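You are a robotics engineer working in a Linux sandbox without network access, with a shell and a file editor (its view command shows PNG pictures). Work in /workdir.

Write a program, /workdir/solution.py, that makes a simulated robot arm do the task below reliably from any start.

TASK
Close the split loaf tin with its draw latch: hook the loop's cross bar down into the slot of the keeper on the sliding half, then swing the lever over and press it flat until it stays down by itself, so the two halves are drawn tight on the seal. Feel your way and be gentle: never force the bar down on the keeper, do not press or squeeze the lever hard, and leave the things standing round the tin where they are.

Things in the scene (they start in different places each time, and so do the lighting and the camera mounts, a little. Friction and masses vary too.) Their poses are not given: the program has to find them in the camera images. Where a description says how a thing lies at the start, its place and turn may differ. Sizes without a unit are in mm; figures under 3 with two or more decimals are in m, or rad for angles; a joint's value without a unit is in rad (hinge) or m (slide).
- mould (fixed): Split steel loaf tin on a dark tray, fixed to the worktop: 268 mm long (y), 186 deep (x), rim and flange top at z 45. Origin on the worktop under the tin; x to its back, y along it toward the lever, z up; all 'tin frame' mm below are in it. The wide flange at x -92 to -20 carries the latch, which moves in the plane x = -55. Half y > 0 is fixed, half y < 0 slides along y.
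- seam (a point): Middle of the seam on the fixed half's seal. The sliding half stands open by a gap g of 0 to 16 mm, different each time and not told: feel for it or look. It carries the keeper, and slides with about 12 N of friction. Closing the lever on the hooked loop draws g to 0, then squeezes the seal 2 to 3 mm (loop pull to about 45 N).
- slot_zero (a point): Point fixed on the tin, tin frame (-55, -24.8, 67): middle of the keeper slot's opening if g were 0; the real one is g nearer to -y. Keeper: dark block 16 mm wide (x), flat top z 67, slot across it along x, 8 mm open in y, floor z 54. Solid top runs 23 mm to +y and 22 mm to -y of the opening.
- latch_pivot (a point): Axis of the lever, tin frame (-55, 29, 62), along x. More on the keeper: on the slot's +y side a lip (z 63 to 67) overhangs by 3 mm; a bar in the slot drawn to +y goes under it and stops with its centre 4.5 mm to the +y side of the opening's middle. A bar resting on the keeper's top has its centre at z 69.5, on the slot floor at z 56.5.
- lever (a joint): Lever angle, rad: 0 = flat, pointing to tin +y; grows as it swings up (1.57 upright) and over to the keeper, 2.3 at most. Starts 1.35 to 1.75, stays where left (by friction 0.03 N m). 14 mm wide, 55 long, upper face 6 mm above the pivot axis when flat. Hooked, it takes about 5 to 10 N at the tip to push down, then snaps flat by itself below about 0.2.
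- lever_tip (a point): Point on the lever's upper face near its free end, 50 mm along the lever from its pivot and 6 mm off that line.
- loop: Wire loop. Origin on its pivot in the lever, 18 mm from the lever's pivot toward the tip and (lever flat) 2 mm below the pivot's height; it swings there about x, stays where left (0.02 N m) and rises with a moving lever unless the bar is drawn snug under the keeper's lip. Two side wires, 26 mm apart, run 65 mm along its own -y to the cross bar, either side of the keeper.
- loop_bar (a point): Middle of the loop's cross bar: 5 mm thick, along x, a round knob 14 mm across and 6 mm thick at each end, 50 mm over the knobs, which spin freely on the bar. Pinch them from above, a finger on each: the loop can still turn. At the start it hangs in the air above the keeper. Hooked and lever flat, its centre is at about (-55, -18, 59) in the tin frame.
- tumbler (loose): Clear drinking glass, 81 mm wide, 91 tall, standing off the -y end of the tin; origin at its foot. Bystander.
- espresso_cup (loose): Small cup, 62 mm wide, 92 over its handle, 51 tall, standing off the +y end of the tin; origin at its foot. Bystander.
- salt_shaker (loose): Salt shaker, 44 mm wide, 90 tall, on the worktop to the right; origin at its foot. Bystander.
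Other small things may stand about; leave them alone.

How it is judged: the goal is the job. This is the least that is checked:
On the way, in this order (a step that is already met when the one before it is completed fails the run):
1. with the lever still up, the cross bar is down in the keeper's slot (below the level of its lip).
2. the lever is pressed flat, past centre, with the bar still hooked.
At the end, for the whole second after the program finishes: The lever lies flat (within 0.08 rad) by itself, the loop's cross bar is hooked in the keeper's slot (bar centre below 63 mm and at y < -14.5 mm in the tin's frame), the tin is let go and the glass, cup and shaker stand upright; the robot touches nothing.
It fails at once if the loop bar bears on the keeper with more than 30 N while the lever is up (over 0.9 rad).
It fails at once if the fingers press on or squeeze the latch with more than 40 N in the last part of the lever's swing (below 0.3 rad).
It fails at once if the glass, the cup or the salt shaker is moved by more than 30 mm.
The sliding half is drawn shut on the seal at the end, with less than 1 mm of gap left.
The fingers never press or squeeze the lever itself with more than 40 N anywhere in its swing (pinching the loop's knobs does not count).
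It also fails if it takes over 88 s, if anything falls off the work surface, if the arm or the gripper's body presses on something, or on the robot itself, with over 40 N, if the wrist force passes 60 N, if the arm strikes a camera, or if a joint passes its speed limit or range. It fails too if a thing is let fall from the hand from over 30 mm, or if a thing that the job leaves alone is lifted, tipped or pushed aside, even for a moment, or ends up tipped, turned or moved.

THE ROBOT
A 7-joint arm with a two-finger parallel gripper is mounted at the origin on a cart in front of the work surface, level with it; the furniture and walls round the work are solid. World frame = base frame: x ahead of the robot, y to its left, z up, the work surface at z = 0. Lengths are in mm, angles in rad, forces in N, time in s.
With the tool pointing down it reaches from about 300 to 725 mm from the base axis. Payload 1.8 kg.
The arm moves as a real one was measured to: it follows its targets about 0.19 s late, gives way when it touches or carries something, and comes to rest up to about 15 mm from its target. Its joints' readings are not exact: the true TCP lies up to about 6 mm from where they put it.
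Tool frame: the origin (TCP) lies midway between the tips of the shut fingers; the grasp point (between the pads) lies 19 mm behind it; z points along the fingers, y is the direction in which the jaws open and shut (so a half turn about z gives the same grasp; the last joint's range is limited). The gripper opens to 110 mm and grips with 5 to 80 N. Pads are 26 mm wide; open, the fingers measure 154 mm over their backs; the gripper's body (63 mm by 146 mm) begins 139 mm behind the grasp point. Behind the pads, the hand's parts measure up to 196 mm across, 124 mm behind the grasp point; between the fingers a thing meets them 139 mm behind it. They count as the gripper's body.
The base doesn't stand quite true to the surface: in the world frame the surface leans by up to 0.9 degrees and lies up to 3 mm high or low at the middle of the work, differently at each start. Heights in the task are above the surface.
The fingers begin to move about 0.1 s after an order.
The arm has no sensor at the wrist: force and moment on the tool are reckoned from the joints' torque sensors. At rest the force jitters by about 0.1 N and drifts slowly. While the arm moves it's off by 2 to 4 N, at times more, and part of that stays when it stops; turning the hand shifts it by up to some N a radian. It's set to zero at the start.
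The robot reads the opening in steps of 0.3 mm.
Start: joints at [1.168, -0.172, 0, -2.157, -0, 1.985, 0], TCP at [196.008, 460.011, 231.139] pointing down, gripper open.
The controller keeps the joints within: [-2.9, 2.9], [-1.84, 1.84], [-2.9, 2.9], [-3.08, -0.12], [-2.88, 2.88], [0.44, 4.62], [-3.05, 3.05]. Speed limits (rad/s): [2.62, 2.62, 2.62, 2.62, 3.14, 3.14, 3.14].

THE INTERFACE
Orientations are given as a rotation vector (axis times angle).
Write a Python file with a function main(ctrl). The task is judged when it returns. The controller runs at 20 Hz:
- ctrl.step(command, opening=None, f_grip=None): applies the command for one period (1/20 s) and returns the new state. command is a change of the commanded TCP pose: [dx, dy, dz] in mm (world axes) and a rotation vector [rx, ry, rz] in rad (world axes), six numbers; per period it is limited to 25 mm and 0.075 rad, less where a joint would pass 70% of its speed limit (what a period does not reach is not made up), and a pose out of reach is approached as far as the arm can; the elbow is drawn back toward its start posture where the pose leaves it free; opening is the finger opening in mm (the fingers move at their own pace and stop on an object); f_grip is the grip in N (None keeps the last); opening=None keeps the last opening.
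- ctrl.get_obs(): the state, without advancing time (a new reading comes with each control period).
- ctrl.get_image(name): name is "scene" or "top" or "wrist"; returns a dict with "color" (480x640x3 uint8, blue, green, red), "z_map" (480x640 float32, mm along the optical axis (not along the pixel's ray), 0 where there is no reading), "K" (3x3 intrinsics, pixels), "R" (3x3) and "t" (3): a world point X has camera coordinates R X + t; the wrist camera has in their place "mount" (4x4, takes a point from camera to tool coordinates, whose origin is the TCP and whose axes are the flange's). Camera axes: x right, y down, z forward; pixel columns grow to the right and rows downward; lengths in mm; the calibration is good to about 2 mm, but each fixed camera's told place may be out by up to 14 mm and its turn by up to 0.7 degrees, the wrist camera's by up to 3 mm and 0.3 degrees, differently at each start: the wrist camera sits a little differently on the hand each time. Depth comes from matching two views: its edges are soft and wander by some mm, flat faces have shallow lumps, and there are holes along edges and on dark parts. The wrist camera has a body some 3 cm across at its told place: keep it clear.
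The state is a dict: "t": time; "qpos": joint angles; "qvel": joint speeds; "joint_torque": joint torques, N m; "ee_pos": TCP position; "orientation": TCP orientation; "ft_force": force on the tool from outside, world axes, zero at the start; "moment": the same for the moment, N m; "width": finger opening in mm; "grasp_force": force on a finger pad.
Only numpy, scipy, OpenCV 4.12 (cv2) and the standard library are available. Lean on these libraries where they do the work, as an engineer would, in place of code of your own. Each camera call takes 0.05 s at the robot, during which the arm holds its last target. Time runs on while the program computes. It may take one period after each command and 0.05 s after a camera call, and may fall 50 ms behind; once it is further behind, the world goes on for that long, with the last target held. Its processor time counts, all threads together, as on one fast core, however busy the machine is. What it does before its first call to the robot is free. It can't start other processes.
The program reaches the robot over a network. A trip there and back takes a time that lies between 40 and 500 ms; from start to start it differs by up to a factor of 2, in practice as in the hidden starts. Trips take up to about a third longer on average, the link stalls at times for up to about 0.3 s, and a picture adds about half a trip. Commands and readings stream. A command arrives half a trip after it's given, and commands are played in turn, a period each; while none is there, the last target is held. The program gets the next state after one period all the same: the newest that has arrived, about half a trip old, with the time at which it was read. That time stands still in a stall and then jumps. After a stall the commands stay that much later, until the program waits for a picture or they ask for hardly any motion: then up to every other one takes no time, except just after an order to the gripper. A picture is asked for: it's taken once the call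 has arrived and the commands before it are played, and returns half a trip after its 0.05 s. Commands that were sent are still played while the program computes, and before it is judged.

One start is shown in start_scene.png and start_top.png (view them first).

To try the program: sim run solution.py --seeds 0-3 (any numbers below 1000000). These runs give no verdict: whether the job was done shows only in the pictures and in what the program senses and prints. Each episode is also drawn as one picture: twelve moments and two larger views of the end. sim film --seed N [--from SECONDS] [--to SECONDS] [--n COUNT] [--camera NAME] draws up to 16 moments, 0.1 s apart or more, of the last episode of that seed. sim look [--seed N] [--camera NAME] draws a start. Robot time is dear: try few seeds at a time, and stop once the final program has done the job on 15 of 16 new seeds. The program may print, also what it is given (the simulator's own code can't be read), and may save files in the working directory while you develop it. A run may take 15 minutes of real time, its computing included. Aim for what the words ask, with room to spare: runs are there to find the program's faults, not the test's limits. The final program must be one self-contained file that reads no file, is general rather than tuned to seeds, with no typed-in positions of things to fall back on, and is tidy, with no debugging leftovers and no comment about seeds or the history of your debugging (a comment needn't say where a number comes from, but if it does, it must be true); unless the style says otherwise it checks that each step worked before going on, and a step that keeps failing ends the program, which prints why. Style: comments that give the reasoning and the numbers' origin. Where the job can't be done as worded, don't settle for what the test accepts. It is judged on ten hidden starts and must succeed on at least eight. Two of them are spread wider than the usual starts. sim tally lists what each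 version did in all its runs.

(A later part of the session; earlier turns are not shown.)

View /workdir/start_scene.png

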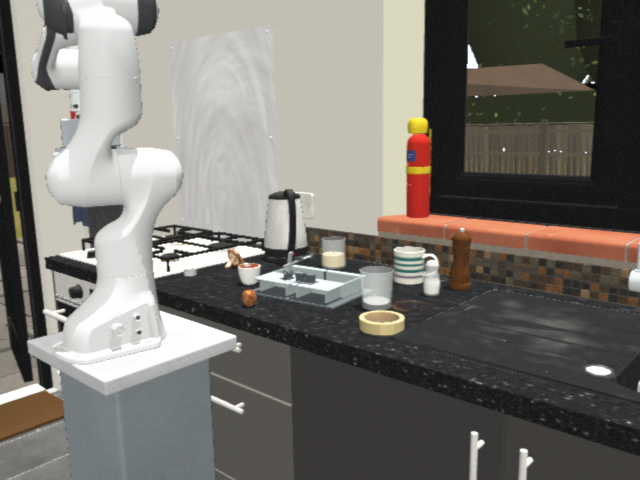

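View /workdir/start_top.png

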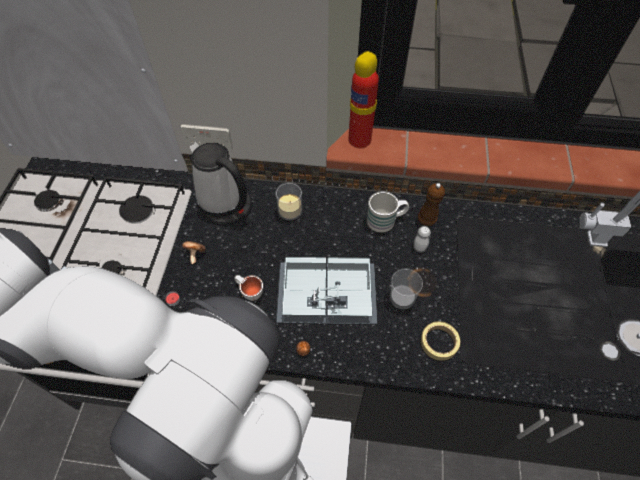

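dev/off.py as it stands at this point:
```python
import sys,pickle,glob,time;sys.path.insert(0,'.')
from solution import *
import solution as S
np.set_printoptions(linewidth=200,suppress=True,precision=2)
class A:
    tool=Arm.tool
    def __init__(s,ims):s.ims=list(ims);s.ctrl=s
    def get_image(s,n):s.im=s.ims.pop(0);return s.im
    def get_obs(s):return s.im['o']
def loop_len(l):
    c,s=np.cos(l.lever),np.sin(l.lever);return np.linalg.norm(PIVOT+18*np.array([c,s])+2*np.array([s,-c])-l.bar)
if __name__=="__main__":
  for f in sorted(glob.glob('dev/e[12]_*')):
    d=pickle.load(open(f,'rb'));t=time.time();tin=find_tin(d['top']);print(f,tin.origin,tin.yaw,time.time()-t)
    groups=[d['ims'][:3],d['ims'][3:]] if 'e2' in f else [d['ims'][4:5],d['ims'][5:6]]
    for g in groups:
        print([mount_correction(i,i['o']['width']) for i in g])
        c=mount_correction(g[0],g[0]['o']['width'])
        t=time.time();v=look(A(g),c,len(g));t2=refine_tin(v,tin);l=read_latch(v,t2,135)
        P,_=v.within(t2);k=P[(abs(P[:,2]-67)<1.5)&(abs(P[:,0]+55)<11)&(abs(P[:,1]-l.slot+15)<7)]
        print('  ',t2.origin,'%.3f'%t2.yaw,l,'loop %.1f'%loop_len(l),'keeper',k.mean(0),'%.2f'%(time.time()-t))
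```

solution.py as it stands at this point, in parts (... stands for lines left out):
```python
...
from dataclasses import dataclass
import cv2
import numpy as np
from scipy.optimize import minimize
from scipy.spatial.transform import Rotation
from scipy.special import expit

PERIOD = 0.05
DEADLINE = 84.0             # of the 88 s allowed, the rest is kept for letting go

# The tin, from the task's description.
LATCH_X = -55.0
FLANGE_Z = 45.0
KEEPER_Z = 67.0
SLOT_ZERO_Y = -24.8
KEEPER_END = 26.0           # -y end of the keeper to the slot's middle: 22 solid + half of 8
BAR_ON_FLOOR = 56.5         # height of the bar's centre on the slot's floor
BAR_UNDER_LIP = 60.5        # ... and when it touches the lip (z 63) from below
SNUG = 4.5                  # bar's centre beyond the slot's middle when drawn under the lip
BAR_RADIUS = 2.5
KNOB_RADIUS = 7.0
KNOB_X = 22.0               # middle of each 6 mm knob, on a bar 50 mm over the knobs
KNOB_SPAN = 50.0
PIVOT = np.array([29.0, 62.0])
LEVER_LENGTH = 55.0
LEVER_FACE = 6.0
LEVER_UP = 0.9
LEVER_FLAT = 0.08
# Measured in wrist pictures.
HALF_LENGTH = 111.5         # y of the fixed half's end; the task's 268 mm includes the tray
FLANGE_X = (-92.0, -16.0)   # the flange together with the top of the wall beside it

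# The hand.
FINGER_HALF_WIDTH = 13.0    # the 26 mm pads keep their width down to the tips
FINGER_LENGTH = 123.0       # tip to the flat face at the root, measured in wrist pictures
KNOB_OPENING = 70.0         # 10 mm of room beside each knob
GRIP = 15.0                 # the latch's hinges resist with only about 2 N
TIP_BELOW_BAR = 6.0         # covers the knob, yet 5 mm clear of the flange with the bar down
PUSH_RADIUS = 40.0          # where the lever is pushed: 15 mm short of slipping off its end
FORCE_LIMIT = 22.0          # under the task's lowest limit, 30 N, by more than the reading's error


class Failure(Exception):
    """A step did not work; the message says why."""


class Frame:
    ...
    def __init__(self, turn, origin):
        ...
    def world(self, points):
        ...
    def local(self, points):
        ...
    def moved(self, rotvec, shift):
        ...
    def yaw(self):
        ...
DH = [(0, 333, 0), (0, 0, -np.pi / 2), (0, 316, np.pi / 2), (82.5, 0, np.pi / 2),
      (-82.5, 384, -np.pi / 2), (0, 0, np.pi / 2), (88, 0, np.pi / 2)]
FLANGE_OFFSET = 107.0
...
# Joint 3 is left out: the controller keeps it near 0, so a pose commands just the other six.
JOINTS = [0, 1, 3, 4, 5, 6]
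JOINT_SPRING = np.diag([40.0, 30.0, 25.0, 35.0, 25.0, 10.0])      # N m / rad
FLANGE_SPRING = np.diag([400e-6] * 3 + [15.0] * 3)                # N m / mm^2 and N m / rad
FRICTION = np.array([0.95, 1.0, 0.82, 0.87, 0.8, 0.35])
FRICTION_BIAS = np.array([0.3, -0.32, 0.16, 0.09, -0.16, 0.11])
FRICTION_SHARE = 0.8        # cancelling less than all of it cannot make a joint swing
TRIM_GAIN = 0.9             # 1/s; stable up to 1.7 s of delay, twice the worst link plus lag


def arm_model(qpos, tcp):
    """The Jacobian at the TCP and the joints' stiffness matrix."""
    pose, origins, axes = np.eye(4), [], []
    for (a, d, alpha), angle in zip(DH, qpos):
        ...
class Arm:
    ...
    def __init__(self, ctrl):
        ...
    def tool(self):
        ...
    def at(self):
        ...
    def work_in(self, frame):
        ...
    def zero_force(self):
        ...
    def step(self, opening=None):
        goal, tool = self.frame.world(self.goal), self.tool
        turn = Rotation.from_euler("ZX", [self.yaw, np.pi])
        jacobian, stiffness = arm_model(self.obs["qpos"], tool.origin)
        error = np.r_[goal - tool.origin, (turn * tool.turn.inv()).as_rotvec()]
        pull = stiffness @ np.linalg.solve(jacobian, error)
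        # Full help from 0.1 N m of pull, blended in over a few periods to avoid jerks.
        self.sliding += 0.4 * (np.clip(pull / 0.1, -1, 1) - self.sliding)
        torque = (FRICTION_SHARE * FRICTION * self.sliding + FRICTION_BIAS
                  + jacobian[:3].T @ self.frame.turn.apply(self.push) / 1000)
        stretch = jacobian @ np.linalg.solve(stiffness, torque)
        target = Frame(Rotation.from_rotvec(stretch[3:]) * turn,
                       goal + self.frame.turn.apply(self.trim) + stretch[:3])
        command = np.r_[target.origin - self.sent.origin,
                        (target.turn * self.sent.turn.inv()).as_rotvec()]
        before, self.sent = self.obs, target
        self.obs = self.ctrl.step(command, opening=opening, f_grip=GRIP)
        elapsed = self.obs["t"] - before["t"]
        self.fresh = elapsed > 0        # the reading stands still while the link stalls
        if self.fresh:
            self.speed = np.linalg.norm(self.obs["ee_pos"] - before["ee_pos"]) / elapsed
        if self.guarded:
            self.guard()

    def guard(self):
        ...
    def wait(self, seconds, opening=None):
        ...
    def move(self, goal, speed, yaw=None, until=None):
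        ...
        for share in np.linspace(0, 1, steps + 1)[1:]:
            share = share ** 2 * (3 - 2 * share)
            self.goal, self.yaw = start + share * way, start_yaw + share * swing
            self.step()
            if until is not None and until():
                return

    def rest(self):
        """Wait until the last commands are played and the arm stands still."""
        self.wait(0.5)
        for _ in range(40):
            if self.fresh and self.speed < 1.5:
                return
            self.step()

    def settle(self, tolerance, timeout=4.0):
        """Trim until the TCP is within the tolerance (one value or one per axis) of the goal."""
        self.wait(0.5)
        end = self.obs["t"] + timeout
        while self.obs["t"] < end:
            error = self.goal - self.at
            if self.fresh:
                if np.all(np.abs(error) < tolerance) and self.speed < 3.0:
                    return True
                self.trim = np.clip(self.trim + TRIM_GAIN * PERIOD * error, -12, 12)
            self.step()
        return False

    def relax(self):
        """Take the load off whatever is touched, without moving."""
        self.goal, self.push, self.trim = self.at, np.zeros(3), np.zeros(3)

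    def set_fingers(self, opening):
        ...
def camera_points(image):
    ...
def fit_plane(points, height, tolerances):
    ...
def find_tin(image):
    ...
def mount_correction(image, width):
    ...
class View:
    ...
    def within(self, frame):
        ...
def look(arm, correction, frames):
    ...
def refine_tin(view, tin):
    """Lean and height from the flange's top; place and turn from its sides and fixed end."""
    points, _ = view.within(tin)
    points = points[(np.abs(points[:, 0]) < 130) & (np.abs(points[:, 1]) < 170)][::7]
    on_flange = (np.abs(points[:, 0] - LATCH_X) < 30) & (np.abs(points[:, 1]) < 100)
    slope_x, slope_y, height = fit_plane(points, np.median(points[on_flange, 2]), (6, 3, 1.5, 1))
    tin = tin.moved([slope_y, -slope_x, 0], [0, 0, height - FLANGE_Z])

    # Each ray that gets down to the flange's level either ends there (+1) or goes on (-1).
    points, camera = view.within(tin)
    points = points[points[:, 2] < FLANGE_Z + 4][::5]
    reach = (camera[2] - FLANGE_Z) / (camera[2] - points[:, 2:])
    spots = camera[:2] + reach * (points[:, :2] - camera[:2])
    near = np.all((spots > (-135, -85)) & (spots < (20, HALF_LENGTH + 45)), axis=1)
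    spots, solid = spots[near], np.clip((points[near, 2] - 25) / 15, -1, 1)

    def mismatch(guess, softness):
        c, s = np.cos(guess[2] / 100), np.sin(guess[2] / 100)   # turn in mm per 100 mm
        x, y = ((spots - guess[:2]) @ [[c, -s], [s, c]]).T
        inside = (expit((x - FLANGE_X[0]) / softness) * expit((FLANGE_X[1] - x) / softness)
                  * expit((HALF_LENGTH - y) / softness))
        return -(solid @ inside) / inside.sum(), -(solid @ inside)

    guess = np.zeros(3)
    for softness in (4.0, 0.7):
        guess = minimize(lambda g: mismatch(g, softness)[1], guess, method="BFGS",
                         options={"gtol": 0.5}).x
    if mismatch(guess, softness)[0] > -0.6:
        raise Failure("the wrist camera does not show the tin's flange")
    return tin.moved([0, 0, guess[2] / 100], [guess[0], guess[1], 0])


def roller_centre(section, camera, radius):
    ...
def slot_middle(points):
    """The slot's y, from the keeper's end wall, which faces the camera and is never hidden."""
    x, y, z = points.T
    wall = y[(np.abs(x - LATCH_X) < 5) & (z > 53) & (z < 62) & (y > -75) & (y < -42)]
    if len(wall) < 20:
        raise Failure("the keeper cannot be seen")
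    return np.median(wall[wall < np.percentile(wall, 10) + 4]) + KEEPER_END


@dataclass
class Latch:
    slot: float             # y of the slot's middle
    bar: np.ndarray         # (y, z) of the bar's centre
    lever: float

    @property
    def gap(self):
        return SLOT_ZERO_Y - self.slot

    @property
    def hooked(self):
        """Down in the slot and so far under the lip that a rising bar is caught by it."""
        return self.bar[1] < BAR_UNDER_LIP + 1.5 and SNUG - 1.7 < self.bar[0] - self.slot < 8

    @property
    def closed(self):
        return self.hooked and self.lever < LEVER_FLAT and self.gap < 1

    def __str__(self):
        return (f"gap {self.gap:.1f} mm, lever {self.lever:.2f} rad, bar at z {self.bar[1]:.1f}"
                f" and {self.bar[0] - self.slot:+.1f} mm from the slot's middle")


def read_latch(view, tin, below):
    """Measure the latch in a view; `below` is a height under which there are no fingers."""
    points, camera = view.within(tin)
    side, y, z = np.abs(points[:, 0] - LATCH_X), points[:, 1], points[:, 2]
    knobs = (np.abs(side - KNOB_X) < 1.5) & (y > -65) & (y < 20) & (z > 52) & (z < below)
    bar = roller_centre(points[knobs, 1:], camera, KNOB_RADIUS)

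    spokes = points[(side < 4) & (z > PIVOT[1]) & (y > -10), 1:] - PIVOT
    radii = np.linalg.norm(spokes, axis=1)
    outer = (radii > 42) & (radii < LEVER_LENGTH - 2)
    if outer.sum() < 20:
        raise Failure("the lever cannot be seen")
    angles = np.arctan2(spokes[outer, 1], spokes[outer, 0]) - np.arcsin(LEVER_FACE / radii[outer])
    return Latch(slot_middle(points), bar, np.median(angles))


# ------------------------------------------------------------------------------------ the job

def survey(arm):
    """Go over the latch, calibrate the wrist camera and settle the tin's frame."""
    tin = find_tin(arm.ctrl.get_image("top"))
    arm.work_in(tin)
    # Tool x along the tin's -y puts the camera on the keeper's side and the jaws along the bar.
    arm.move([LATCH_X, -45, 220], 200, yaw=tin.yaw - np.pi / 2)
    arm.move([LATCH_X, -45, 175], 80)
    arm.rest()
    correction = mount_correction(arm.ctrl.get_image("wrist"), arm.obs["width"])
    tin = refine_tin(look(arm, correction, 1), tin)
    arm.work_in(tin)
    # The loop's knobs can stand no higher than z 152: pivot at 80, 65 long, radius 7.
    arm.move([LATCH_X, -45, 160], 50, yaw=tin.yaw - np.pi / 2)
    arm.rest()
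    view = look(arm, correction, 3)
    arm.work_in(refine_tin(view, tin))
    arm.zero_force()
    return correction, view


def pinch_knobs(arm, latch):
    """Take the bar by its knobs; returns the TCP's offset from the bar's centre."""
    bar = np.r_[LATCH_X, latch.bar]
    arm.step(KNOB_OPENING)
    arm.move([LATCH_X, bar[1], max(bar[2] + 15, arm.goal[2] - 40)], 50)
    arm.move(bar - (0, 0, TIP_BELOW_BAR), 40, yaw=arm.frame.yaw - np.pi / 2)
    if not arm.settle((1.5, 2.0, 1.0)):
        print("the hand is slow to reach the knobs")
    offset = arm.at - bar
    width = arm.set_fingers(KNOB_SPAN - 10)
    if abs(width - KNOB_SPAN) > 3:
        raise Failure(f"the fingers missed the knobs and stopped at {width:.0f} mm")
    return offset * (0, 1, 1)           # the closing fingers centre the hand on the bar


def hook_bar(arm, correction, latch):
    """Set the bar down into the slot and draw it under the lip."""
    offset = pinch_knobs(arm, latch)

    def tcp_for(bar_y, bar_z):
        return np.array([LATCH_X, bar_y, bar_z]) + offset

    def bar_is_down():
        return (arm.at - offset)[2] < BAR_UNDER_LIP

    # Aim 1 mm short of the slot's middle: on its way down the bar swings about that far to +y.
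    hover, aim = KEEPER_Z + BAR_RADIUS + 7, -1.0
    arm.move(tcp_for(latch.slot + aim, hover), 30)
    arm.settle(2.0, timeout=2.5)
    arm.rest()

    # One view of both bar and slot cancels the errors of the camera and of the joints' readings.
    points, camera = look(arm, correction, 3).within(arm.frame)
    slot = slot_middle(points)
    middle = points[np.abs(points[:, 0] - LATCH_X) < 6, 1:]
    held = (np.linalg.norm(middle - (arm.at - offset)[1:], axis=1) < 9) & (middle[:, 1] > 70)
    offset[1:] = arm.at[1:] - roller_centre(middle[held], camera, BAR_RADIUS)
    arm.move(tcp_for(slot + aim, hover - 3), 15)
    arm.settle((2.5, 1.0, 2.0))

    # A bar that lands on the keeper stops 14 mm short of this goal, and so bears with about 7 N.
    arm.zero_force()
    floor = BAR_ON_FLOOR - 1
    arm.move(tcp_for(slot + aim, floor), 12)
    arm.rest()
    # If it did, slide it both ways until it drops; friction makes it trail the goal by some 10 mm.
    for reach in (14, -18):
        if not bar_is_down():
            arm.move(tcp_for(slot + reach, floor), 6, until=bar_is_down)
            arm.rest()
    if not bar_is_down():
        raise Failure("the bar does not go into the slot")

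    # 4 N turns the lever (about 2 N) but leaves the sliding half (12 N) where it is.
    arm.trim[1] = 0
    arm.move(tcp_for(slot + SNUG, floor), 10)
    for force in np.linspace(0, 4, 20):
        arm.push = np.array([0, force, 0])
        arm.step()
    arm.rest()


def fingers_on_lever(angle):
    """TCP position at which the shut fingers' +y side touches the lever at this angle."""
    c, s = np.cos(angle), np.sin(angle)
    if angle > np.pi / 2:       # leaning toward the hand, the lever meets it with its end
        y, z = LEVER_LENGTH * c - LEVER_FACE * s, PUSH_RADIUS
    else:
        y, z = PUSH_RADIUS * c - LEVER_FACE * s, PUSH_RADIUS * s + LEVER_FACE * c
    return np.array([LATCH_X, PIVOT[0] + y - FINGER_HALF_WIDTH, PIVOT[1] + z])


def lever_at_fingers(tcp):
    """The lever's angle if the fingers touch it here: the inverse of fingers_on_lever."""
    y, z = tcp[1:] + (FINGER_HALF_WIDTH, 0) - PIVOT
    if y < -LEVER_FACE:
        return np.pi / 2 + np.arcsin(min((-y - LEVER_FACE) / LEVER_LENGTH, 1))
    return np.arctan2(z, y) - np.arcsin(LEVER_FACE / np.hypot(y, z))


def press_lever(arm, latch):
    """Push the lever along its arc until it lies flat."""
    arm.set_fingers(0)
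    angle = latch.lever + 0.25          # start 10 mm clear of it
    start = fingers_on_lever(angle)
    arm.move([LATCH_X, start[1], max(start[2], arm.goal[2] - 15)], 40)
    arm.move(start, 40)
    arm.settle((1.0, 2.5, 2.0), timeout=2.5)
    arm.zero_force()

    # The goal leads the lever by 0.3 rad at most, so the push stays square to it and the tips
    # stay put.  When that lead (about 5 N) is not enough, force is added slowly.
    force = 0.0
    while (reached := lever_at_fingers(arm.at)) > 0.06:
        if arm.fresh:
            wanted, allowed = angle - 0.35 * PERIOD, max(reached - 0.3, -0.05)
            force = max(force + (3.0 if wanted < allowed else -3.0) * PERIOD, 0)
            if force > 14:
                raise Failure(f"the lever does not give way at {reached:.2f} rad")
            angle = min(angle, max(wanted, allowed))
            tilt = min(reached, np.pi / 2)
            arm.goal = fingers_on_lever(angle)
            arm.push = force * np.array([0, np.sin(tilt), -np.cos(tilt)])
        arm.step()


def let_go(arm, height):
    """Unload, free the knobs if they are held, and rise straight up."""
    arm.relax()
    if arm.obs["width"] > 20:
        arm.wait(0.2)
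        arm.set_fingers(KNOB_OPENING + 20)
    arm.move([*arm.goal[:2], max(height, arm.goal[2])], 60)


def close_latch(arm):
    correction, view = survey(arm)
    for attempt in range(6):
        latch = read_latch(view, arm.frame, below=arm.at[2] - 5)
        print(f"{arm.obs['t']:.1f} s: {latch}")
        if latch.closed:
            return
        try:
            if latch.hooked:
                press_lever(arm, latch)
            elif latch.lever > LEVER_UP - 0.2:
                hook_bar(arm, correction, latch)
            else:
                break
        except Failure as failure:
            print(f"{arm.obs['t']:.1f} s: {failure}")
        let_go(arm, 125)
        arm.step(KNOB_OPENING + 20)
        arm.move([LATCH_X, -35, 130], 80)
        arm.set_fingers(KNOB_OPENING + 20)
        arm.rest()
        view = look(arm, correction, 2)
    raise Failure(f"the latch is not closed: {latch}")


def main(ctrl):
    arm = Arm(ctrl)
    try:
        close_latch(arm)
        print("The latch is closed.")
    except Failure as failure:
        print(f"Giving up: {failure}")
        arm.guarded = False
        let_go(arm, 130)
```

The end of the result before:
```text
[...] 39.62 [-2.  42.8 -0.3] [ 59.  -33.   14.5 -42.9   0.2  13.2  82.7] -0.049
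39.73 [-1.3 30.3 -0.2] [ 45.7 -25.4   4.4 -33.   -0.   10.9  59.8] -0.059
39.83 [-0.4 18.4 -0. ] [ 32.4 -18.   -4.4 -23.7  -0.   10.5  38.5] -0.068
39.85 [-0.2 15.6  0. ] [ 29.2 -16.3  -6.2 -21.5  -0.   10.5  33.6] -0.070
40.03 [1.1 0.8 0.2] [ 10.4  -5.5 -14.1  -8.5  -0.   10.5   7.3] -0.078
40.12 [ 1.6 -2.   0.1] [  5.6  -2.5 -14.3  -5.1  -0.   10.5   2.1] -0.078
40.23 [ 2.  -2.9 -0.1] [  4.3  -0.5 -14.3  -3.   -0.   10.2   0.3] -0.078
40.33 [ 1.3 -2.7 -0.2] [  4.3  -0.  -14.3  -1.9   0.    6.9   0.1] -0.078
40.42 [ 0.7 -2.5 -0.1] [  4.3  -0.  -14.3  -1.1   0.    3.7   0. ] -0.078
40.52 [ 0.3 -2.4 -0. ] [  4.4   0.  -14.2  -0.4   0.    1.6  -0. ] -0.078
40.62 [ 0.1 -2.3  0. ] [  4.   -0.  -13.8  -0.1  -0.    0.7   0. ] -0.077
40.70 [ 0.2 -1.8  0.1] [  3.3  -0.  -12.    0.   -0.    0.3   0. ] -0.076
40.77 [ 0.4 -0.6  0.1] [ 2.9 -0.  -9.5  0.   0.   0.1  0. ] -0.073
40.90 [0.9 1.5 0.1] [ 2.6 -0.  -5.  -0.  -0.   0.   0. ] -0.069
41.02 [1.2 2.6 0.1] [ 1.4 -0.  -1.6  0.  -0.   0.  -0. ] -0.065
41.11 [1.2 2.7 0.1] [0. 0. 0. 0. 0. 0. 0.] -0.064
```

```bash
cd /workdir; python3 - <<'E'
s=open('solution.py').read()
def rep(a,b):
    global s
    assert s.count(a)==1,(s.count(a),a)
    s=s.replace(a,b)
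def between(a,b,new):
    global s
    i=s.index(a);j=s.index(b,i);s=s[:i]+new+s[j:]
rep("DEADLINE = 84.0 ","DEADLINE = 82.0 ")
rep("PUSH_RADIUS = 40.0          # where the lever is pushed: 15 mm short of slipping off its end",
    "PUSH_RADIUS = 45.0          # far out on the lever for a light push, yet 10 mm from its end")
rep("KNOB_OPENING = 70.0         # 10 mm of room beside each knob\n","KNOB_OPENING = 70.0         # 10 mm of room beside each knob\nVIEW_OPENING = 100.0        # the 76 mm flange shows between the fingers\n")
rep("TRIM_GAIN = 0.9 ","""# Spring pull (N m) from which a joint gets that help in full.  Joint 1 gets it with a gain
# below 1: it slides freely while the elbow drifts back, and would swing with the link's delay.
FULL_HELP = np.array([0.9, 0.1, 0.1, 0.1, 0.1, 0.1])
TRIM_GAIN = 0.9 """)
rep('''        # Full help from 0.1 N m of pull, blended in over a few periods to avoid jerks.
        self.sliding += 0.4 * (np.clip(pull / 0.1, -1, 1) - self.sliding)
''','''        self.sliding += 0.4 * (np.clip(pull / FULL_HELP, -1, 1) - self.sliding)    # no jerks
''')
between("        before, self.sent = self.obs, target\n","        elapsed =",'''        self.sent = target
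        self.send(command, opening)

    def send(self, command, opening=None):
        before, self.obs = self.obs, self.ctrl.step(command, opening=opening, f_grip=GRIP)
''')
between("    def rest(self):","    def settle(",'''    def rest(self):
        """Let the arm arrive, then freeze its target until it stands still."""
        self.wait(0.4)
        start = self.obs["t"]
        while self.obs["t"] < start + 2.0:
            self.send(np.zeros(6))
            if self.obs["t"] > start + 0.5 and self.fresh and self.speed < 1.5:
                return

''')
rep('''        self.goal, self.push, self.trim = self.at, np.zeros(3), np.zeros(3)
''','''        self.goal, self.push, self.trim = self.at, np.zeros(3), np.zeros(3)
        self.force_zero = None
''')
between("    points = points[(np.abs(points[:, 0]) < 130) & (np.abs(points[:, 1]) < 170)][::7]","    slope_x",
'''    points = points[np.all(np.abs(points - (0, 0, FLANGE_Z)) < (130, 170, 20), axis=1)][::7]
    on_flange = (np.abs(points[:, 0] - LATCH_X) < 30) & (np.abs(points[:, 1]) < 100)
''')
between("    @property\n    def hooked","    def __str__",'''    @property
    def hooked(self):
        """Down in the slot and so far under the lip that a rising bar is caught by it."""
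        return self.bar[1] < BAR_UNDER_LIP + 2 and self.bar[0] - self.slot > SNUG - 2

    @property
    def closed(self):
        """The gap is read to about 1 mm, hence that much more than the task's 1 mm."""
        return self.hooked and self.lever < LEVER_FLAT and self.gap < 2

''')
rep('''def read_latch(view, tin, below):
    """Measure the latch in a view; `below` is a height under which there are no fingers."""''','''def read_latch(view, tin):
    """Measure the latch in a view taken between the wide open fingers."""''')
rep("(z > 52) & (z < below)","(z > 52) & (z < 160)")
between("def survey(arm):","def pinch_knobs",'''def approach(arm):
    """Go over the tin, find its frame and return the wrist camera's correction."""
    tin = find_tin(arm.ctrl.get_image("top"))
    arm.work_in(tin)
    # Tool x along the tin's -y puts the camera on the keeper's side and the jaws along the bar.
    arm.move([LATCH_X, -45, 220], 200, yaw=tin.yaw - np.pi / 2)
    arm.move([LATCH_X, -45, 175], 80)
    arm.rest()
    correction = mount_correction(arm.ctrl.get_image("wrist"), arm.obs["width"])
    arm.work_in(refine_tin(look(arm, correction, 1), tin))
    return correction


def inspect(arm, correction):
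    """Read the latch from just above the lever's reach (z 118), refreshing the tin's frame."""
    arm.zero_force()
    arm.step(VIEW_OPENING)
    arm.move([LATCH_X, -40, VIEW_HEIGHT], 60, yaw=arm.frame.yaw - np.pi / 2)
    arm.set_fingers(VIEW_OPENING)
    arm.rest()
    view = look(arm, correction, 3)
    arm.work_in(refine_tin(view, arm.frame))
    return read_latch(view, arm.frame)


''')
rep("FORCE_LIMIT = 22.0 ","VIEW_HEIGHT = 140.0         # of the TCP; the fixed half's far end is still in the picture\nFORCE_LIMIT = 22.0 ")
between("    arm.step(KNOB_OPENING)\n","    offset = arm.at - bar",'''    arm.move([LATCH_X, bar[1], max(bar[2] + 15, arm.goal[2] - 40)], 40)
    arm.step(KNOB_OPENING)
    arm.move(bar - (0, 0, TIP_BELOW_BAR), 35, yaw=arm.frame.yaw - np.pi / 2)
    arm.settle((1.5, 2.0, 1.0))
    if np.any(np.abs(arm.at - arm.goal) > (5, 5, 3)):
        raise Failure("the hand does not get to the knobs")
''')
rep("    if abs(width - KNOB_SPAN) > 3:\n","    if abs(width - (KNOB_SPAN - 2)) > 3:        # the pads give about 2 mm at this grip\n")
between("    # If it did, slide it both ways","def fingers_on_lever",'''    # If it did, feel for the slot up to 6 mm each way.  The goal runs 25 mm (8 N) further,
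    # since friction makes the bar trail it.
    for way in (-1, 1):
        if not bar_is_down():
            print(f"{arm.obs['t']:.1f} s: the bar is on the keeper, feeling along y by {6 * way}")
            arm.move(tcp_for(slot + way * (6 + 25), floor), 7,
                     until=lambda: bar_is_down() or way * (bar_at()[1] - slot) > 6)
            arm.goal[1] = arm.at[1]
            arm.rest()
    if not bar_is_down():
        raise Failure("the bar does not go into the slot")

    # The two hinges' friction (0.05 N m) takes 3 to 6 N at the bar, depending on the lever's
    # angle, so 8 N gets it under the lip and leaves too little to move the sliding half (12 N).
    # The push follows the loop's slope of about 1 in 4, to keep the bar from rubbing the floor.
    arm.trim[1] = 0
    arm.move(tcp_for(slot + SNUG, BAR_ON_FLOOR), 10)
    for force in np.linspace(0, 8, 30):
        arm.push = force * np.array([0, 1, 0.25])
        arm.step()
    arm.rest()


''')
rep('''    def bar_is_down():
        return (arm.at - offset)[2] < BAR_UNDER_LIP
''','''    def bar_at():
        return arm.at - offset

    def bar_is_down():
        return bar_at()[2] < BAR_UNDER_LIP
''')
rep("middle - (arm.at - offset)[1:]","middle - bar_at()[1:]")
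between("    if angle > np.pi / 2:  ","def lever_at_fingers",'''    radius = LEVER_LENGTH if angle > np.pi / 2 else PUSH_RADIUS
    y, z = radius * c - LEVER_FACE * s, radius * s + LEVER_FACE * c
    # Leaning toward the hand, the lever meets the fingers' side with its end: reach past that.
    z -= radius - PUSH_RADIUS
    return np.array([LATCH_X, PIVOT[0] + y - FINGER_HALF_WIDTH, PIVOT[1] + z])


''')
between("    # The goal leads the lever by","def main",'''    # The goal leads the lever by 0.3 rad at most, so the push stays square to it and the tips
    # stay put.  When that lead (about 5 N) is not enough, force is added: at 3 N/s, but at half
    # that for the last 0.5 rad, and the goal stops at 0.2 rad, where the lever snaps by itself.
    # That leaves little stretch in the arm to bump the lever with when it lets go.
    force = 0.0
    while (reached := lever_at_fingers(arm.at)) > 0.1:
        if arm.fresh:
            wanted, allowed = angle - 0.35 * PERIOD, max(reached - 0.3, 0.2)
            rate = 3.0 if reached > 0.5 else 1.5
            force = max(force + (rate if wanted < allowed else -rate) * PERIOD, 0)
            if force > 16:              # the task gives 5 to 10 N at the tip
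                raise Failure(f"the lever does not give way at {reached:.2f} rad")
            angle = min(angle, max(wanted, allowed))
            tilt = min(reached, np.pi / 2)
            arm.goal = fingers_on_lever(angle)
            arm.push = force * np.array([0, np.sin(tilt), -np.cos(tilt)])
        arm.step()


def let_go(arm):
    """Unload, free the knobs if they are held, and rise straight up."""
    arm.relax()
    if 20 < arm.obs["width"] < KNOB_OPENING:
        arm.wait(0.4)
        arm.set_fingers(KNOB_OPENING)
    arm.move([*arm.goal[:2], max(VIEW_HEIGHT, arm.goal[2])], 60)


def close_latch(arm):
    """Look, do the step that is missing, and look again; each step has three tries."""
    correction = approach(arm)
    tries = {hook_bar: 3, press_lever: 3}
    while True:
        latch = inspect(arm, correction)
        print(f"{arm.obs['t']:.1f} s: {latch}")
        if latch.closed:
            return
        job = press_lever if latch.hooked else hook_bar
        if job is hook_bar and latch.lever < LEVER_UP - 0.3:
            raise Failure("the lever is down but the bar is not hooked")
        if tries[job] == 0:
            raise Failure(f"{job.__name__} keeps failing")
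        tries[job] -= 1
        try:
            job(arm, correction, latch) if job is hook_bar else job(arm, latch)
        except Failure as failure:
            print(f"{arm.obs['t']:.1f} s: {failure}")
        let_go(arm)


''')
rep("let_go(arm, 130)","let_go(arm)")
open('solution.py','w').write(s)
E
sed -i 's/read_latch(v,t2,135)/read_latch(v,t2)/' dev/off.py; python3 dev/off.py
rm dev/L_*; cat solution.py dev/tail.py > dev/run.py; sim run dev/run.py --seeds 0,2,4; tail -n 100 dev/L_*.txt
```

```text
dev/e1_83005.pkl [557.5  77.5   0. ] 0.24434609527920614 0.2875196933746338
[array([1.77, 2.05, 0.92])]
   [568.14  69.05   1.54] 0.281 gap 13.2 mm, lever 1.48 rad, bar at z 117.3 and +17.7 mm from the slot's middle loop 65.0 keeper [-54.76 -53.19  66.88] 0.13
[array([1.7 , 2.22, 0.93])]
   [567.97  68.96   1.42] 0.278 gap 11.5 mm, lever 1.46 rad, bar at z 117.4 and +16.1 mm from the slot's middle loop 65.1 keeper [-55.07 -51.56  66.89] 0.15
dev/e1_99955.pkl [ 547.5 -132.5    0. ] -0.3141592653589793 0.18883705139160156
[array([ 1.91, -0.74,  1.66])]
   [ 539.79 -134.46    4.23] -0.281 gap 0.1 mm, lever 1.39 rad, bar at z 152.3 and +7.6 mm from the slot's middle loop 89.3 keeper [-54.19 -39.83  66.9 ] 0.13
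[array([ 1.89, -0.7 ,  1.68])]
   [ 539.65 -134.73    4.05] -0.282 gap -0.1 mm, lever 1.40 rad, bar at z 118.7 and +7.7 mm from the slot's middle loop 64.4 keeper [-54.64 -39.91  66.99] 0.11
dev/e2_14277.pkl [597.5   2.5   0. ] 0.03490658503988659 0.2267470359802246
[array([0.38, 0.11, 2.02]), array([0.38, 0.02, 2.02]), array([0.27, 0.07, 2.03])]
   [597.03   0.93  -0.09] 0.056 gap -0.1 mm, lever 1.74 rad, bar at z 103.1 and -8.0 mm from the slot's middle loop 64.8 keeper [-54.54 -39.76  66.91] 0.48
[array([ 0.26, -0.18,  2.03]), array([ 0.32, -0.28,  2.  ]), array([ 0.37, -0.07,  1.98])]
   [597.17   1.29  -0.11] 0.056 gap -0.1 mm, lever 1.74 rad, bar at z 102.9 and -7.8 mm from the slot's middle loop 64.5 keeper [-54.92 -39.47  66.86] 0.43
dev/e2_91938.pkl [527.5 -67.5   0. ] -0.24434609527920614 0.24570417404174805
[array([ 0.22, -0.14, -2.33]), array([ 0.34, -0.26, -2.32]), array([ 0.3 ,  0.08, -2.3 ])]
   [545.85 -66.83   3.35] -0.241 gap 12.1 mm, lever 1.76 rad, bar at z 100.8 and +1.8 mm from the slot's middle loop 65.9 keeper [-54.61 -51.84  67.26] 0.43
[array([ 0.45,  0.07, -2.33]), array([ 0.32,  0.09, -2.36]), array([ 0.53, -0.02, -2.31])]
   [545.25 -67.59   3.6 ] -0.243 gap 11.4 mm, lever 1.71 rad, bar at z 151.5 and -19.0 mm from the slot's middle loop 110.0 keeper [-54.69 -51.33  67.1 ] 0.44
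dev/e2_92911.pkl [592.5 -57.5   0. ] -0.24434609527920614 0.28125667572021484
[array([ 3.01, -0.73, -0.11]), array([ 3.12, -0.64, -0.11]), array([ 3.16, -0.7 , -0.11])]
   [582.34 -63.72  -0.33] -0.238 gap 5.5 mm, lever 1.56 rad, bar at z 108.6 and +3.3 mm from the slot's middle loop 64.9 keeper [-54.8  -45.42  67.02] 0.38
[array([ 2.81, -0.59, -0.09]), array([ 2.79, -0.42, -0.15]), array([ 2.9 , -0.6 , -0.09])]
   [582.2  -63.05  -0.3 ] -0.241 gap 5.3 mm, lever 1.55 rad, bar at z 108.9 and +2.6 mm from the slot's middle loop 65.7 keeper [-54.36 -45.06  66.95] 0.37
seed 0: ran (47.26 s, 0.72 s of it while the program computed)
  peaks (forces smoothed over 0.04 s; joint_speed as a share of its limit): {'wrist_N': 11.61, 'joint_speed': 0.23}
  printed:
    8.6 s: gap 0.3 mm, lever 1.41 rad, bar at z 118.5 and +7.5 mm from the slot's middle
    29.6 s: gap -0.1 mm, lever 0.97 rad, bar at z 56.0 and +3.5 mm from the slot's middle
    45.7 s: gap -1.4 mm, lever -0.01 rad, bar at z 60.0 and +5.6 mm from the slot's middle
    The latch is closed.
    tag 539_-134 yaw -0.28 corr [ 2.  -1.   1.7]
seed 2: ran (51.72 s, 0.78 s of it while the program computed)
  peaks (forces smoothed over 0.04 s; joint_speed as a share of its limit): {'wrist_N': 11.5, 'joint_speed': 0.21}
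  printed:
    9.6 s: gap 6.4 mm, lever 1.58 rad, bar at z 109.2 and +3.6 mm from the slot's middle
    33.7 s: gap 6.7 mm, lever 1.38 rad, bar at z 56.2 and +4.3 mm from the slot's middle
    50.1 s: gap -1.2 mm, lever -0.01 rad, bar at z 60.3 and +5.1 mm from the slot's middle
    The latch is closed.
    tag 582_-62 yaw -0.24 corr [ 3.1 -0.7 -0.1]
seed 4: ran (46.94 s, 0.8 s of it while the program computed)
  peaks (forces smoothed over 0.04 s; joint_speed as a share of its limit): {'wrist_N': 11.11, 'joint_speed': 0.22}
  printed:
    9.7 s: gap 12.2 mm, lever 1.75 rad, bar at z 101.1 and +2.9 mm from the slot's middle
    28.2 s: gap 12.0 mm, lever 1.69 rad, bar at z 56.5 and +4.2 mm from the slot's middle
    45.4 s: gap 1.0 mm, lever 0.00 rad, bar at z 60.4 and +7.3 mm from the slot's middle
    The latch is closed.
    tag 546_-66 yaw -0.24 corr [ 0.4 -0.2 -2.3]
seed 0 drawn, picture: /workdir/pics/film_14_0.png
seed 2 drawn, picture: /workdir/pics/film_14_2.png
seed 4 drawn, picture: /workdir/pics/film_14_4.png
3 run
==> dev/L_539_-134.txt <==
  3.8  3.8 move        goal [-55. -45. 220.] err [-16.2  11.4   1.2] F [  3.2 -14.9  -0.7] trim [0. 0. 0.] 
  4.4  0.5 move        goal [-55. -45. 175.] err [ 1.9 -2.  33.6] F [  1.4 -14.9  -0.7] trim [0. 0. 0.] 
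  5.6  1.2 rest        goal [-55. -45. 175.] err [-0.1 -1.6 -1.8] F [  1.4 -14.6  -1. ] trim [0. 0. 0.] 
  6.6  0.5 move        goal [-55. -40. 140.] err [ 6.3  2.2 25.9] F [0.2 0.8 1.7] trim [0. 0. 0.] 
  6.8  0.2 set_fingers goal [-55. -40. 140.] err [2.1 0.1 7.7] F [ 0.1  1.3 -1. ] trim [0. 0. 0.] 99.86399999999999
  7.9  1.0 rest        goal [-55. -40. 140.] err [-0.1  1.1 -0.6] F [ 0.8  0.5 -0.2] trim [0. 0. 0.] 
   roller [-17.7 118.5]
   slot -25.1
  9.4  0.8 move        goal [-55.  -17.7 133.5] err [  0.7 -14.2   5.6] F [0.8 0.2 0.1] trim [0. 0. 0.] 
 10.1  0.6 move        goal [-55.  -17.7 112.5] err [ 0.2  2.  16.6] F [ 0.9 -0.3  1.6] trim [0. 0. 0.] 
 10.6  0.5 settle      goal [-55.  -17.7 112.5] err [-0.9 -1.  -0.8] F [0.9 1.1 1. ] trim [0. 0. 0.] True
 11.7  1.1 set_fingers goal [-55.  -17.7 112.5] err [-0.3 -0.3 -0.6] F [0.3 0.9 0.3] trim [0. 0. 0.] 47.888
 13.2  1.5 move        goal [-55.  -27.1  69.7] err [-0.9 -3.2  8.2] F [ 1.4 -1.8  1.3] trim [0. 0. 0.] 
 14.7  1.5 settle      goal [-55.  -27.1  69.7] err [-0.8 -2.   0.2] F [-0.8 -3.   0.9] trim [ 0.8  2.5 -0.2] True
 15.6  0.9 rest        goal [-55.  -27.1  69.7] err [-0.8 -2.   0.2] F [-0.9 -3.   0.8] trim [ 0.8  2.5 -0.2] 
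   slot -24.4
   roller [-28.4  77. ]
 16.7  0.4 move        goal [-55.  -26.   66.4] err [-0.8 -3.   3.6] F [-1.  -3.   0.7] trim [ 0.8  2.5 -0.2] 
 19.4  2.7 settle      goal [-55.  -26.   66.4] err [-0.7 -1.   0.2] F [-0.  -3.7  0.5] trim [ 2.2  5.5 -0.5] True
 20.9  1.5 move        goal [-55.  -26.   48.4] err [-0.7  2.3  2.3] F [0.4 3.9 0. ] trim [ 2.2  5.5 -0.5] 
 21.8  0.9 rest        goal [-55.  -26.   48.4] err [-0.7  2.8  0.8] F [-0.9  4.1  3.3] trim [ 2.2  5.5 -0.5] 
 22.4  0.6 move        goal [-55.  -20.5  49.4] err [-0.7 -2.8 -0.2] F [-1.1  5.1  2.4] trim [ 2.2  0.  -0.5] 
 24.9  1.0 rest        goal [-55.  -20.5  49.4] err [-0.6  0.3 -0. ] F [-0.5 -2.7 -1.2] trim [ 2.2  0.  -0.5] 
 25.7  0.4 set_fingers goal [-55.6 -20.3  49.4] err [ 0.2 -0.4  0. ] F [  1.8 -15.4  -0.6] trim [0. 0. 0.] 69.49600000000001
 27.2  1.5 move        goal [-55.6 -20.3 140. ] err [  1.7  -0.  -21.9] F [  1.3 -13.9  -0.7] trim [0. 0. 0.] 
 27.6  0.3 move        goal [-55. -40. 140.] err [ 0.9 19.8 -1.6] F [0.1 0.1 0.9] trim [0. 0. 0.] 
 27.8  0.2 set_fingers goal [-55. -40. 140.] err [ 0.9 17.7  0.6] F [-1.   0.   0.5] trim [0. 0. 0.] 99.27999999999999
 28.9  1.1 rest        goal [-55. -40. 140.] err [0.4 0.6 0.3] F [-0.3 -0.3  0.1] trim [0. 0. 0.] 
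   roller [-21.2  56. ]
   slot -24.7
 30.4  0.8 set_fingers goal [-55.  -39.8 140. ] err [0.4 0.9 0.3] F [0.1 0.6 0.1] trim [0. 0. 0.] 0.876
 32.0  1.6 move        goal [-55.   25.7 125. ] err [-0.3 -9.4  3.2] F [1.1 0.2 0.8] trim [0. 0. 0.] 
 32.5  0.5 move        goal [-55.   25.7 106.3] err [-0.3 -0.4 19.3] F [-0.2 -0.5  0.4] trim [0. 0. 0.] 
 33.3  0.8 settle      goal [-55.   25.7 106.3] err [-0.8 -1.2 -0.9] F [-0.8 -0.5  1.7] trim [0.2 0.1 0.2] True
 41.8  1.2 move        goal [-58.2  61.8 140. ] err [  1.6  -0.3 -14.9] F [  1.6 -14.8  -0.6] trim [0. 0. 0.] 
 43.5  1.6 move        goal [-55. -40. 140.] err [ 0.8 10.7 -0. ] F [-1.   0.9 -0.4] trim [0. 0. 0.] 
 43.7  0.3 set_fingers goal [-55. -40. 140.] err [ 0.5  0.4 -0. ] F [-2.   0.5  0.7] trim [0. 0. 0.] 99.86399999999999
 44.8  1.1 rest        goal [-55. -40. 140.] err [0.6 1.7 0. ] F [-0.7  0.9 -0.6] trim [0. 0. 0.] 
   roller [-17.8  60. ]
   slot -23.4

==> dev/L_546_-66.txt <==
  3.9  3.9 move        goal [-55. -45. 220.] err [-23.8  22.4   1.3] F [ 5.1  7.9 -0.4] trim [0. 0. 0.] 
  4.4  0.6 move        goal [-55. -45. 175.] err [-1.2 -3.1 44. ] F [6.1 6.3 0.2] trim [0. 0. 0.] 
  5.6  1.2 rest        goal [-55. -45. 175.] err [-0.2  0.1 -2.5] F [ 7.  8. -1.] trim [0. 0. 0.] 
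  7.2  0.6 move        goal [-55. -40. 140.] err [-15.1  -7.8  26.7] F [ 0.6 -0.3  1.1] trim [0. 0. 0.] 
  7.5  0.2 set_fingers goal [-55. -40. 140.] err [-7.8 -0.6 13. ] F [-0.  -0.7 -0.4] trim [0. 0. 0.] 99.86399999999999
  8.4  1.0 rest        goal [-55. -40. 140.] err [ 0.9 -2.5  0.1] F [ 0.8  0.6 -1.4] trim [0. 0. 0.] 
   roller [-34.2 101.1]
   slot -37.0
 10.4  0.8 move        goal [-55.  -34.2 116.1] err [ 0.2 -4.8 21.6] F [-1.  -1.4  0.9] trim [0. 0. 0.] 
 11.1  0.6 move        goal [-55.  -34.2  95.1] err [-0.2  2.  18.3] F [-0.2  0.   1.2] trim [0. 0. 0.] 
 12.1  1.1 settle      goal [-55.  -34.2  95.1] err [-0.9  1.6 -0.6] F [ 0.9 -0.   0.1] trim [0.4 0.1 0.3] True
 13.3  1.2 set_fingers goal [-55.  -34.2  95.1] err [-0.  -1.4 -0.1] F [-0.5 -0.7  0.8] trim [0.4 0.1 0.3] 47.888
 14.1  0.8 move        goal [-55.  -36.4  69.9] err [-0.4 -1.1 17.1] F [ 0.1 -2.   1.9] trim [0.4 0.1 0.3] 
 14.8  0.6 settle      goal [-55.  -36.4  69.9] err [-0.5 -2.  -0.1] F [ 0.5 -1.8  0.9] trim [0.4 0.3 0.3] True
 15.7  0.9 rest        goal [-55.  -36.4  69.9] err [-0.5 -2.  -0.1] F [ 0.5 -1.8  0.8] trim [0.4 0.3 0.3] 
   slot -36.4
   roller [-37.3  76.4]
 17.2  0.3 move        goal [-55.  -38.5  67. ] err [-0.5  0.1  2.9] F [ 0.3 -1.9  0.8] trim [0.4 0.3 0.3] 
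 17.8  0.6 settle      goal [-55.  -38.5  67. ] err [-0.5  0.1  1.6] F [0.9 0.6 0.9] trim [0.5 0.3 0.2] True
 19.2  1.5 move        goal [-55.  -38.5  49. ] err [-0.5  1.3  5.2] F [-1.4 -0.5 -0.4] trim [0.5 0.3 0.2] 
 20.2  0.9 rest        goal [-55.  -38.5  49. ] err [-0.5  1.5  1.6] F [-1.4  0.5 -0. ] trim [0.5 0.3 0.2] 
 20.8  0.6 move        goal [-55. -33.  50.] err [-0.5 -3.9  0.6] F [-1.5 -0.7  0.5] trim [0.5 0.  0.2] 
 23.1  0.9 rest        goal [-55. -33.  50.] err [-0.3  0.5  0.7] F [-2.1 -5.9  0.3] trim [0.5 0.  0.2] 
 24.1  0.5 set_fingers goal [-55.3 -32.5  50.7] err [-0.1 -0.4 -0.1] F [4.8 8.  1.9] trim [0. 0. 0.] 68.912
 25.6  1.5 move        goal [-55.3 -32.5 140. ] err [  1.7  -0.7 -20.2] F [5.8 7.1 0. ] trim [0. 0. 0.] 
 25.9  0.2 move        goal [-55. -40. 140.] err [ 1.2  7.  -2.4] F [1.1 0.6 1.6] trim [0. 0. 0.] 
 26.1  0.3 set_fingers goal [-55. -40. 140.] err [1.  6.7 0.7] F [0.2 2.  1.3] trim [0. 0. 0.] 98.988
 27.1  1.0 rest        goal [-55. -40. 140.] err [1.2 0.3 0.5] F [-0.8  0.8 -0.9] trim [0. 0. 0.] 
   roller [-32.6  56.5]
   slot -36.8
 29.1  0.9 set_fingers goal [-55.2 -40.1 140. ] err [1.2 0.2 0.5] F [-1.3  1.2 -0.4] trim [0. 0. 0.] 1.46
 29.8  0.7 move        goal [-55.   -9.7 125. ] err [ -1.8 -20.6  11.5] F [-0.6 -0.3 -0.9] trim [0. 0. 0.] 
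 30.5  0.7 move        goal [-55.   -9.7 101. ] err [ 0.2  0.7 20.7] F [-0.1  1.7 -1.2] trim [0. 0. 0.] 
 31.1  0.6 settle      goal [-55.   -9.7 101. ] err [-0.8 -0.8 -0.9] F [-1.1  0.2 -1.3] trim [0.1 0.1 0.1] True
 40.9  1.1 move        goal [-58.1  61.5 140. ] err [  2.1  -1.2 -41.8] F [ 6.2  5.7 -0.4] trim [0. 0. 0.] 
 42.6  1.7 move        goal [-55. -40. 140.] err [ 0.9 26.6 -0.1] F [-0.3  0.9  1.4] trim [0. 0. 0.] 
 42.8  0.2 set_fingers goal [-55. -40. 140.] err [ 1.1  8.6 -0. ] F [0.8 1.5 0.9] trim [0. 0. 0.] 99.86399999999999
 44.0  1.1 rest        goal [-55. -40. 140.] err [ 0.7  1.8 -0. ] F [ 0.5  1.8 -0.2] trim [0. 0. 0.] 
   roller [-18.5  60.4]
   slot -25.8

==> dev/L_582_-62.txt <==
  3.9  3.9 move        goal [-55. -45. 220.] err [-22.3  16.1   1.5] F [-3.2 -0.3  0.5] trim [0. 0. 0.] 
  4.4  0.5 move        goal [-55. -45. 175.] err [ 0.5 -3.3 40.3] F [-0.9  1.1  2.7] trim [0. 0. 0.] 
  5.5  1.1 rest        goal [-55. -45. 175.] err [-0.2 -0.5 -3.1] F [-1.4  0.1 -0.3] trim [0. 0. 0.] 
  7.0  0.6 move        goal [-55. -40. 140.] err [ 9.1  2.5 28.9] F [-0.3 -0.   0.9] trim [0. 0. 0.] 
  7.3  0.2 set_fingers goal [-55. -40. 140.] err [ 3.7 -0.6 10.6] F [-2.4 -0.2 -0.4] trim [0. 0. 0.] 99.86399999999999
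  8.4  1.1 rest        goal [-55. -40. 140.] err [-0.3  0.5 -0.9] F [-0.7 -0.2 -2.1] trim [0. 0. 0.] 
   roller [-27.7 109.2]
   slot -31.2
 10.2  0.7 move        goal [-55.  -27.7 124.2] err [  0.2 -11.7  14.9] F [-0.4 -1.  -1.5] trim [0. 0. 0.] 
 10.8  0.6 move        goal [-55.  -27.7 103.2] err [-0.4  2.5 18.1] F [ 0.3 -0.8 -1. ] trim [0. 0. 0.] 
 12.0  1.1 settle      goal [-55.  -27.7 103.2] err [-1.   1.9 -0.6] F [ 0.6 -0.6 -0. ] trim [0.5 0.4 0.4] True
 13.1  1.1 set_fingers goal [-55.  -27.7 103.2] err [ 0.1 -1.7 -0. ] F [-0.6 -2.5  0.1] trim [0.5 0.4 0.4] 47.888
 14.1  1.1 move        goal [-55.  -30.3  69.9] err [-0.3 -3.9 16.3] F [-0.1 -2.1 -0.4] trim [0.5 0.4 0.4] 
 15.8  1.7 settle      goal [-55.  -30.3  69.9] err [-0.2 -1.9  0.3] F [-0.6 -1.7 -0.8] trim [0.8 3.3 0.1] True
 16.8  0.9 rest        goal [-55.  -30.3  69.9] err [-0.2 -1.7  0.3] F [-0.6 -1.5 -0.4] trim [0.8 3.3 0.1] 
   slot -29.7
   roller [-29.5  76.6]
 18.3  0.4 move        goal [-55.  -33.2  67.2] err [-0.2  1.2  3. ] F [-0.7 -1.4 -0.4] trim [0.8 3.3 0.1] 
 22.8  4.5 settle      goal [-55.  -33.2  67.2] err [-0.2  1.2  0.2] F [-1.2  2.6 -1.1] trim [ 1.5 -1.  -1.8] False
 24.3  1.5 move        goal [-55.  -33.2  49.2] err [-0.3  0.5  3.4] F [ 0.6 -1.7  1.8] trim [ 1.5 -1.  -1.8] 
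 25.3  1.0 rest        goal [-55.  -33.2  49.2] err [-0.3  0.6  1.2] F [-0.1 -2.2  4.8] trim [ 1.5 -1.  -1.8] 
 25.8  0.5 move        goal [-55.  -27.7  50.2] err [-0.3 -4.7  0.2] F [ 0.2 -4.1  4.7] trim [ 1.5  0.  -1.8] 
 28.3  0.9 rest        goal [-55.  -27.7  50.2] err [-0.1  0.5  0.3] F [ -0.3 -11.2   1.3] trim [ 1.5  0.  -1.8] 
 29.2  0.5 set_fingers goal [-55.1 -27.3  50.6] err [-0.  -0.4 -0.1] F [-2.5 -3.1  1.2] trim [0. 0. 0.] 68.912
 30.6  1.4 move        goal [-55.1 -27.3 140. ] err [  1.6  -0.  -20.8] F [-3.7 -1.  -0.1] trim [0. 0. 0.] 
 30.9  0.3 move        goal [-55. -40. 140.] err [ 1.3 12.7 -2.5] F [ 0.8 -0.4  0.5] trim [0. 0. 0.] 
 31.4  0.4 set_fingers goal [-55. -40. 140.] err [ 1.  11.4 -0.2] F [ 0.9  1.  -0.4] trim [0. 0. 0.] 98.988
 32.6  1.2 rest        goal [-55. -40. 140.] err [ 1.7  0.2 -0.2] F [ 0.3  2.3 -0.1] trim [0. 0. 0.] 
   roller [-27.2  56.2]
   slot -31.5
 34.6  0.9 set_fingers goal [-54.8 -40.2 140. ] err [ 1.7  0.2 -0.2] F [-0.4  1.1 -0.2] trim [0. 0. 0.] 0.876
 35.8  1.2 move        goal [-55.   7. 125.] err [ -0.9 -13.1   5.8] F [1.6 2.  0.9] trim [0. 0. 0.] 
 36.2  0.5 move        goal [-55.    7.  106.6] err [-1.1  0.9 18.4] F [-0.6  1.4  0.1] trim [0. 0. 0.] 
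 37.0  0.7 settle      goal [-55.    7.  106.6] err [-1.  -0.3 -0.8] F [1.1 0.6 0.4] trim [ 0.2 -0.   0.1] True
 45.9  1.1 move        goal [-60.5  60.7 140. ] err [  2.1   0.2 -32.3] F [-4.8 -0.3 -0.5] trim [0. 0. 0.] 
 47.6  1.6 move        goal [-55. -40. 140.] err [-0.3 20.7  0. ] F [ 1.6  0.1 -0.1] trim [0. 0. 0.] 
 47.8  0.2 set_fingers goal [-55. -40. 140.] err [0.1 7.3 0.1] F [ 1.3  0.4 -0. ] trim [0. 0. 0.] 99.86399999999999
 48.9  1.1 rest        goal [-55. -40. 140.] err [ 0.1  1.7 -0.1] F [2.6 1.4 0.4] trim [0. 0. 0.] 
   roller [-18.5  60.3]
   slot -23.6
```

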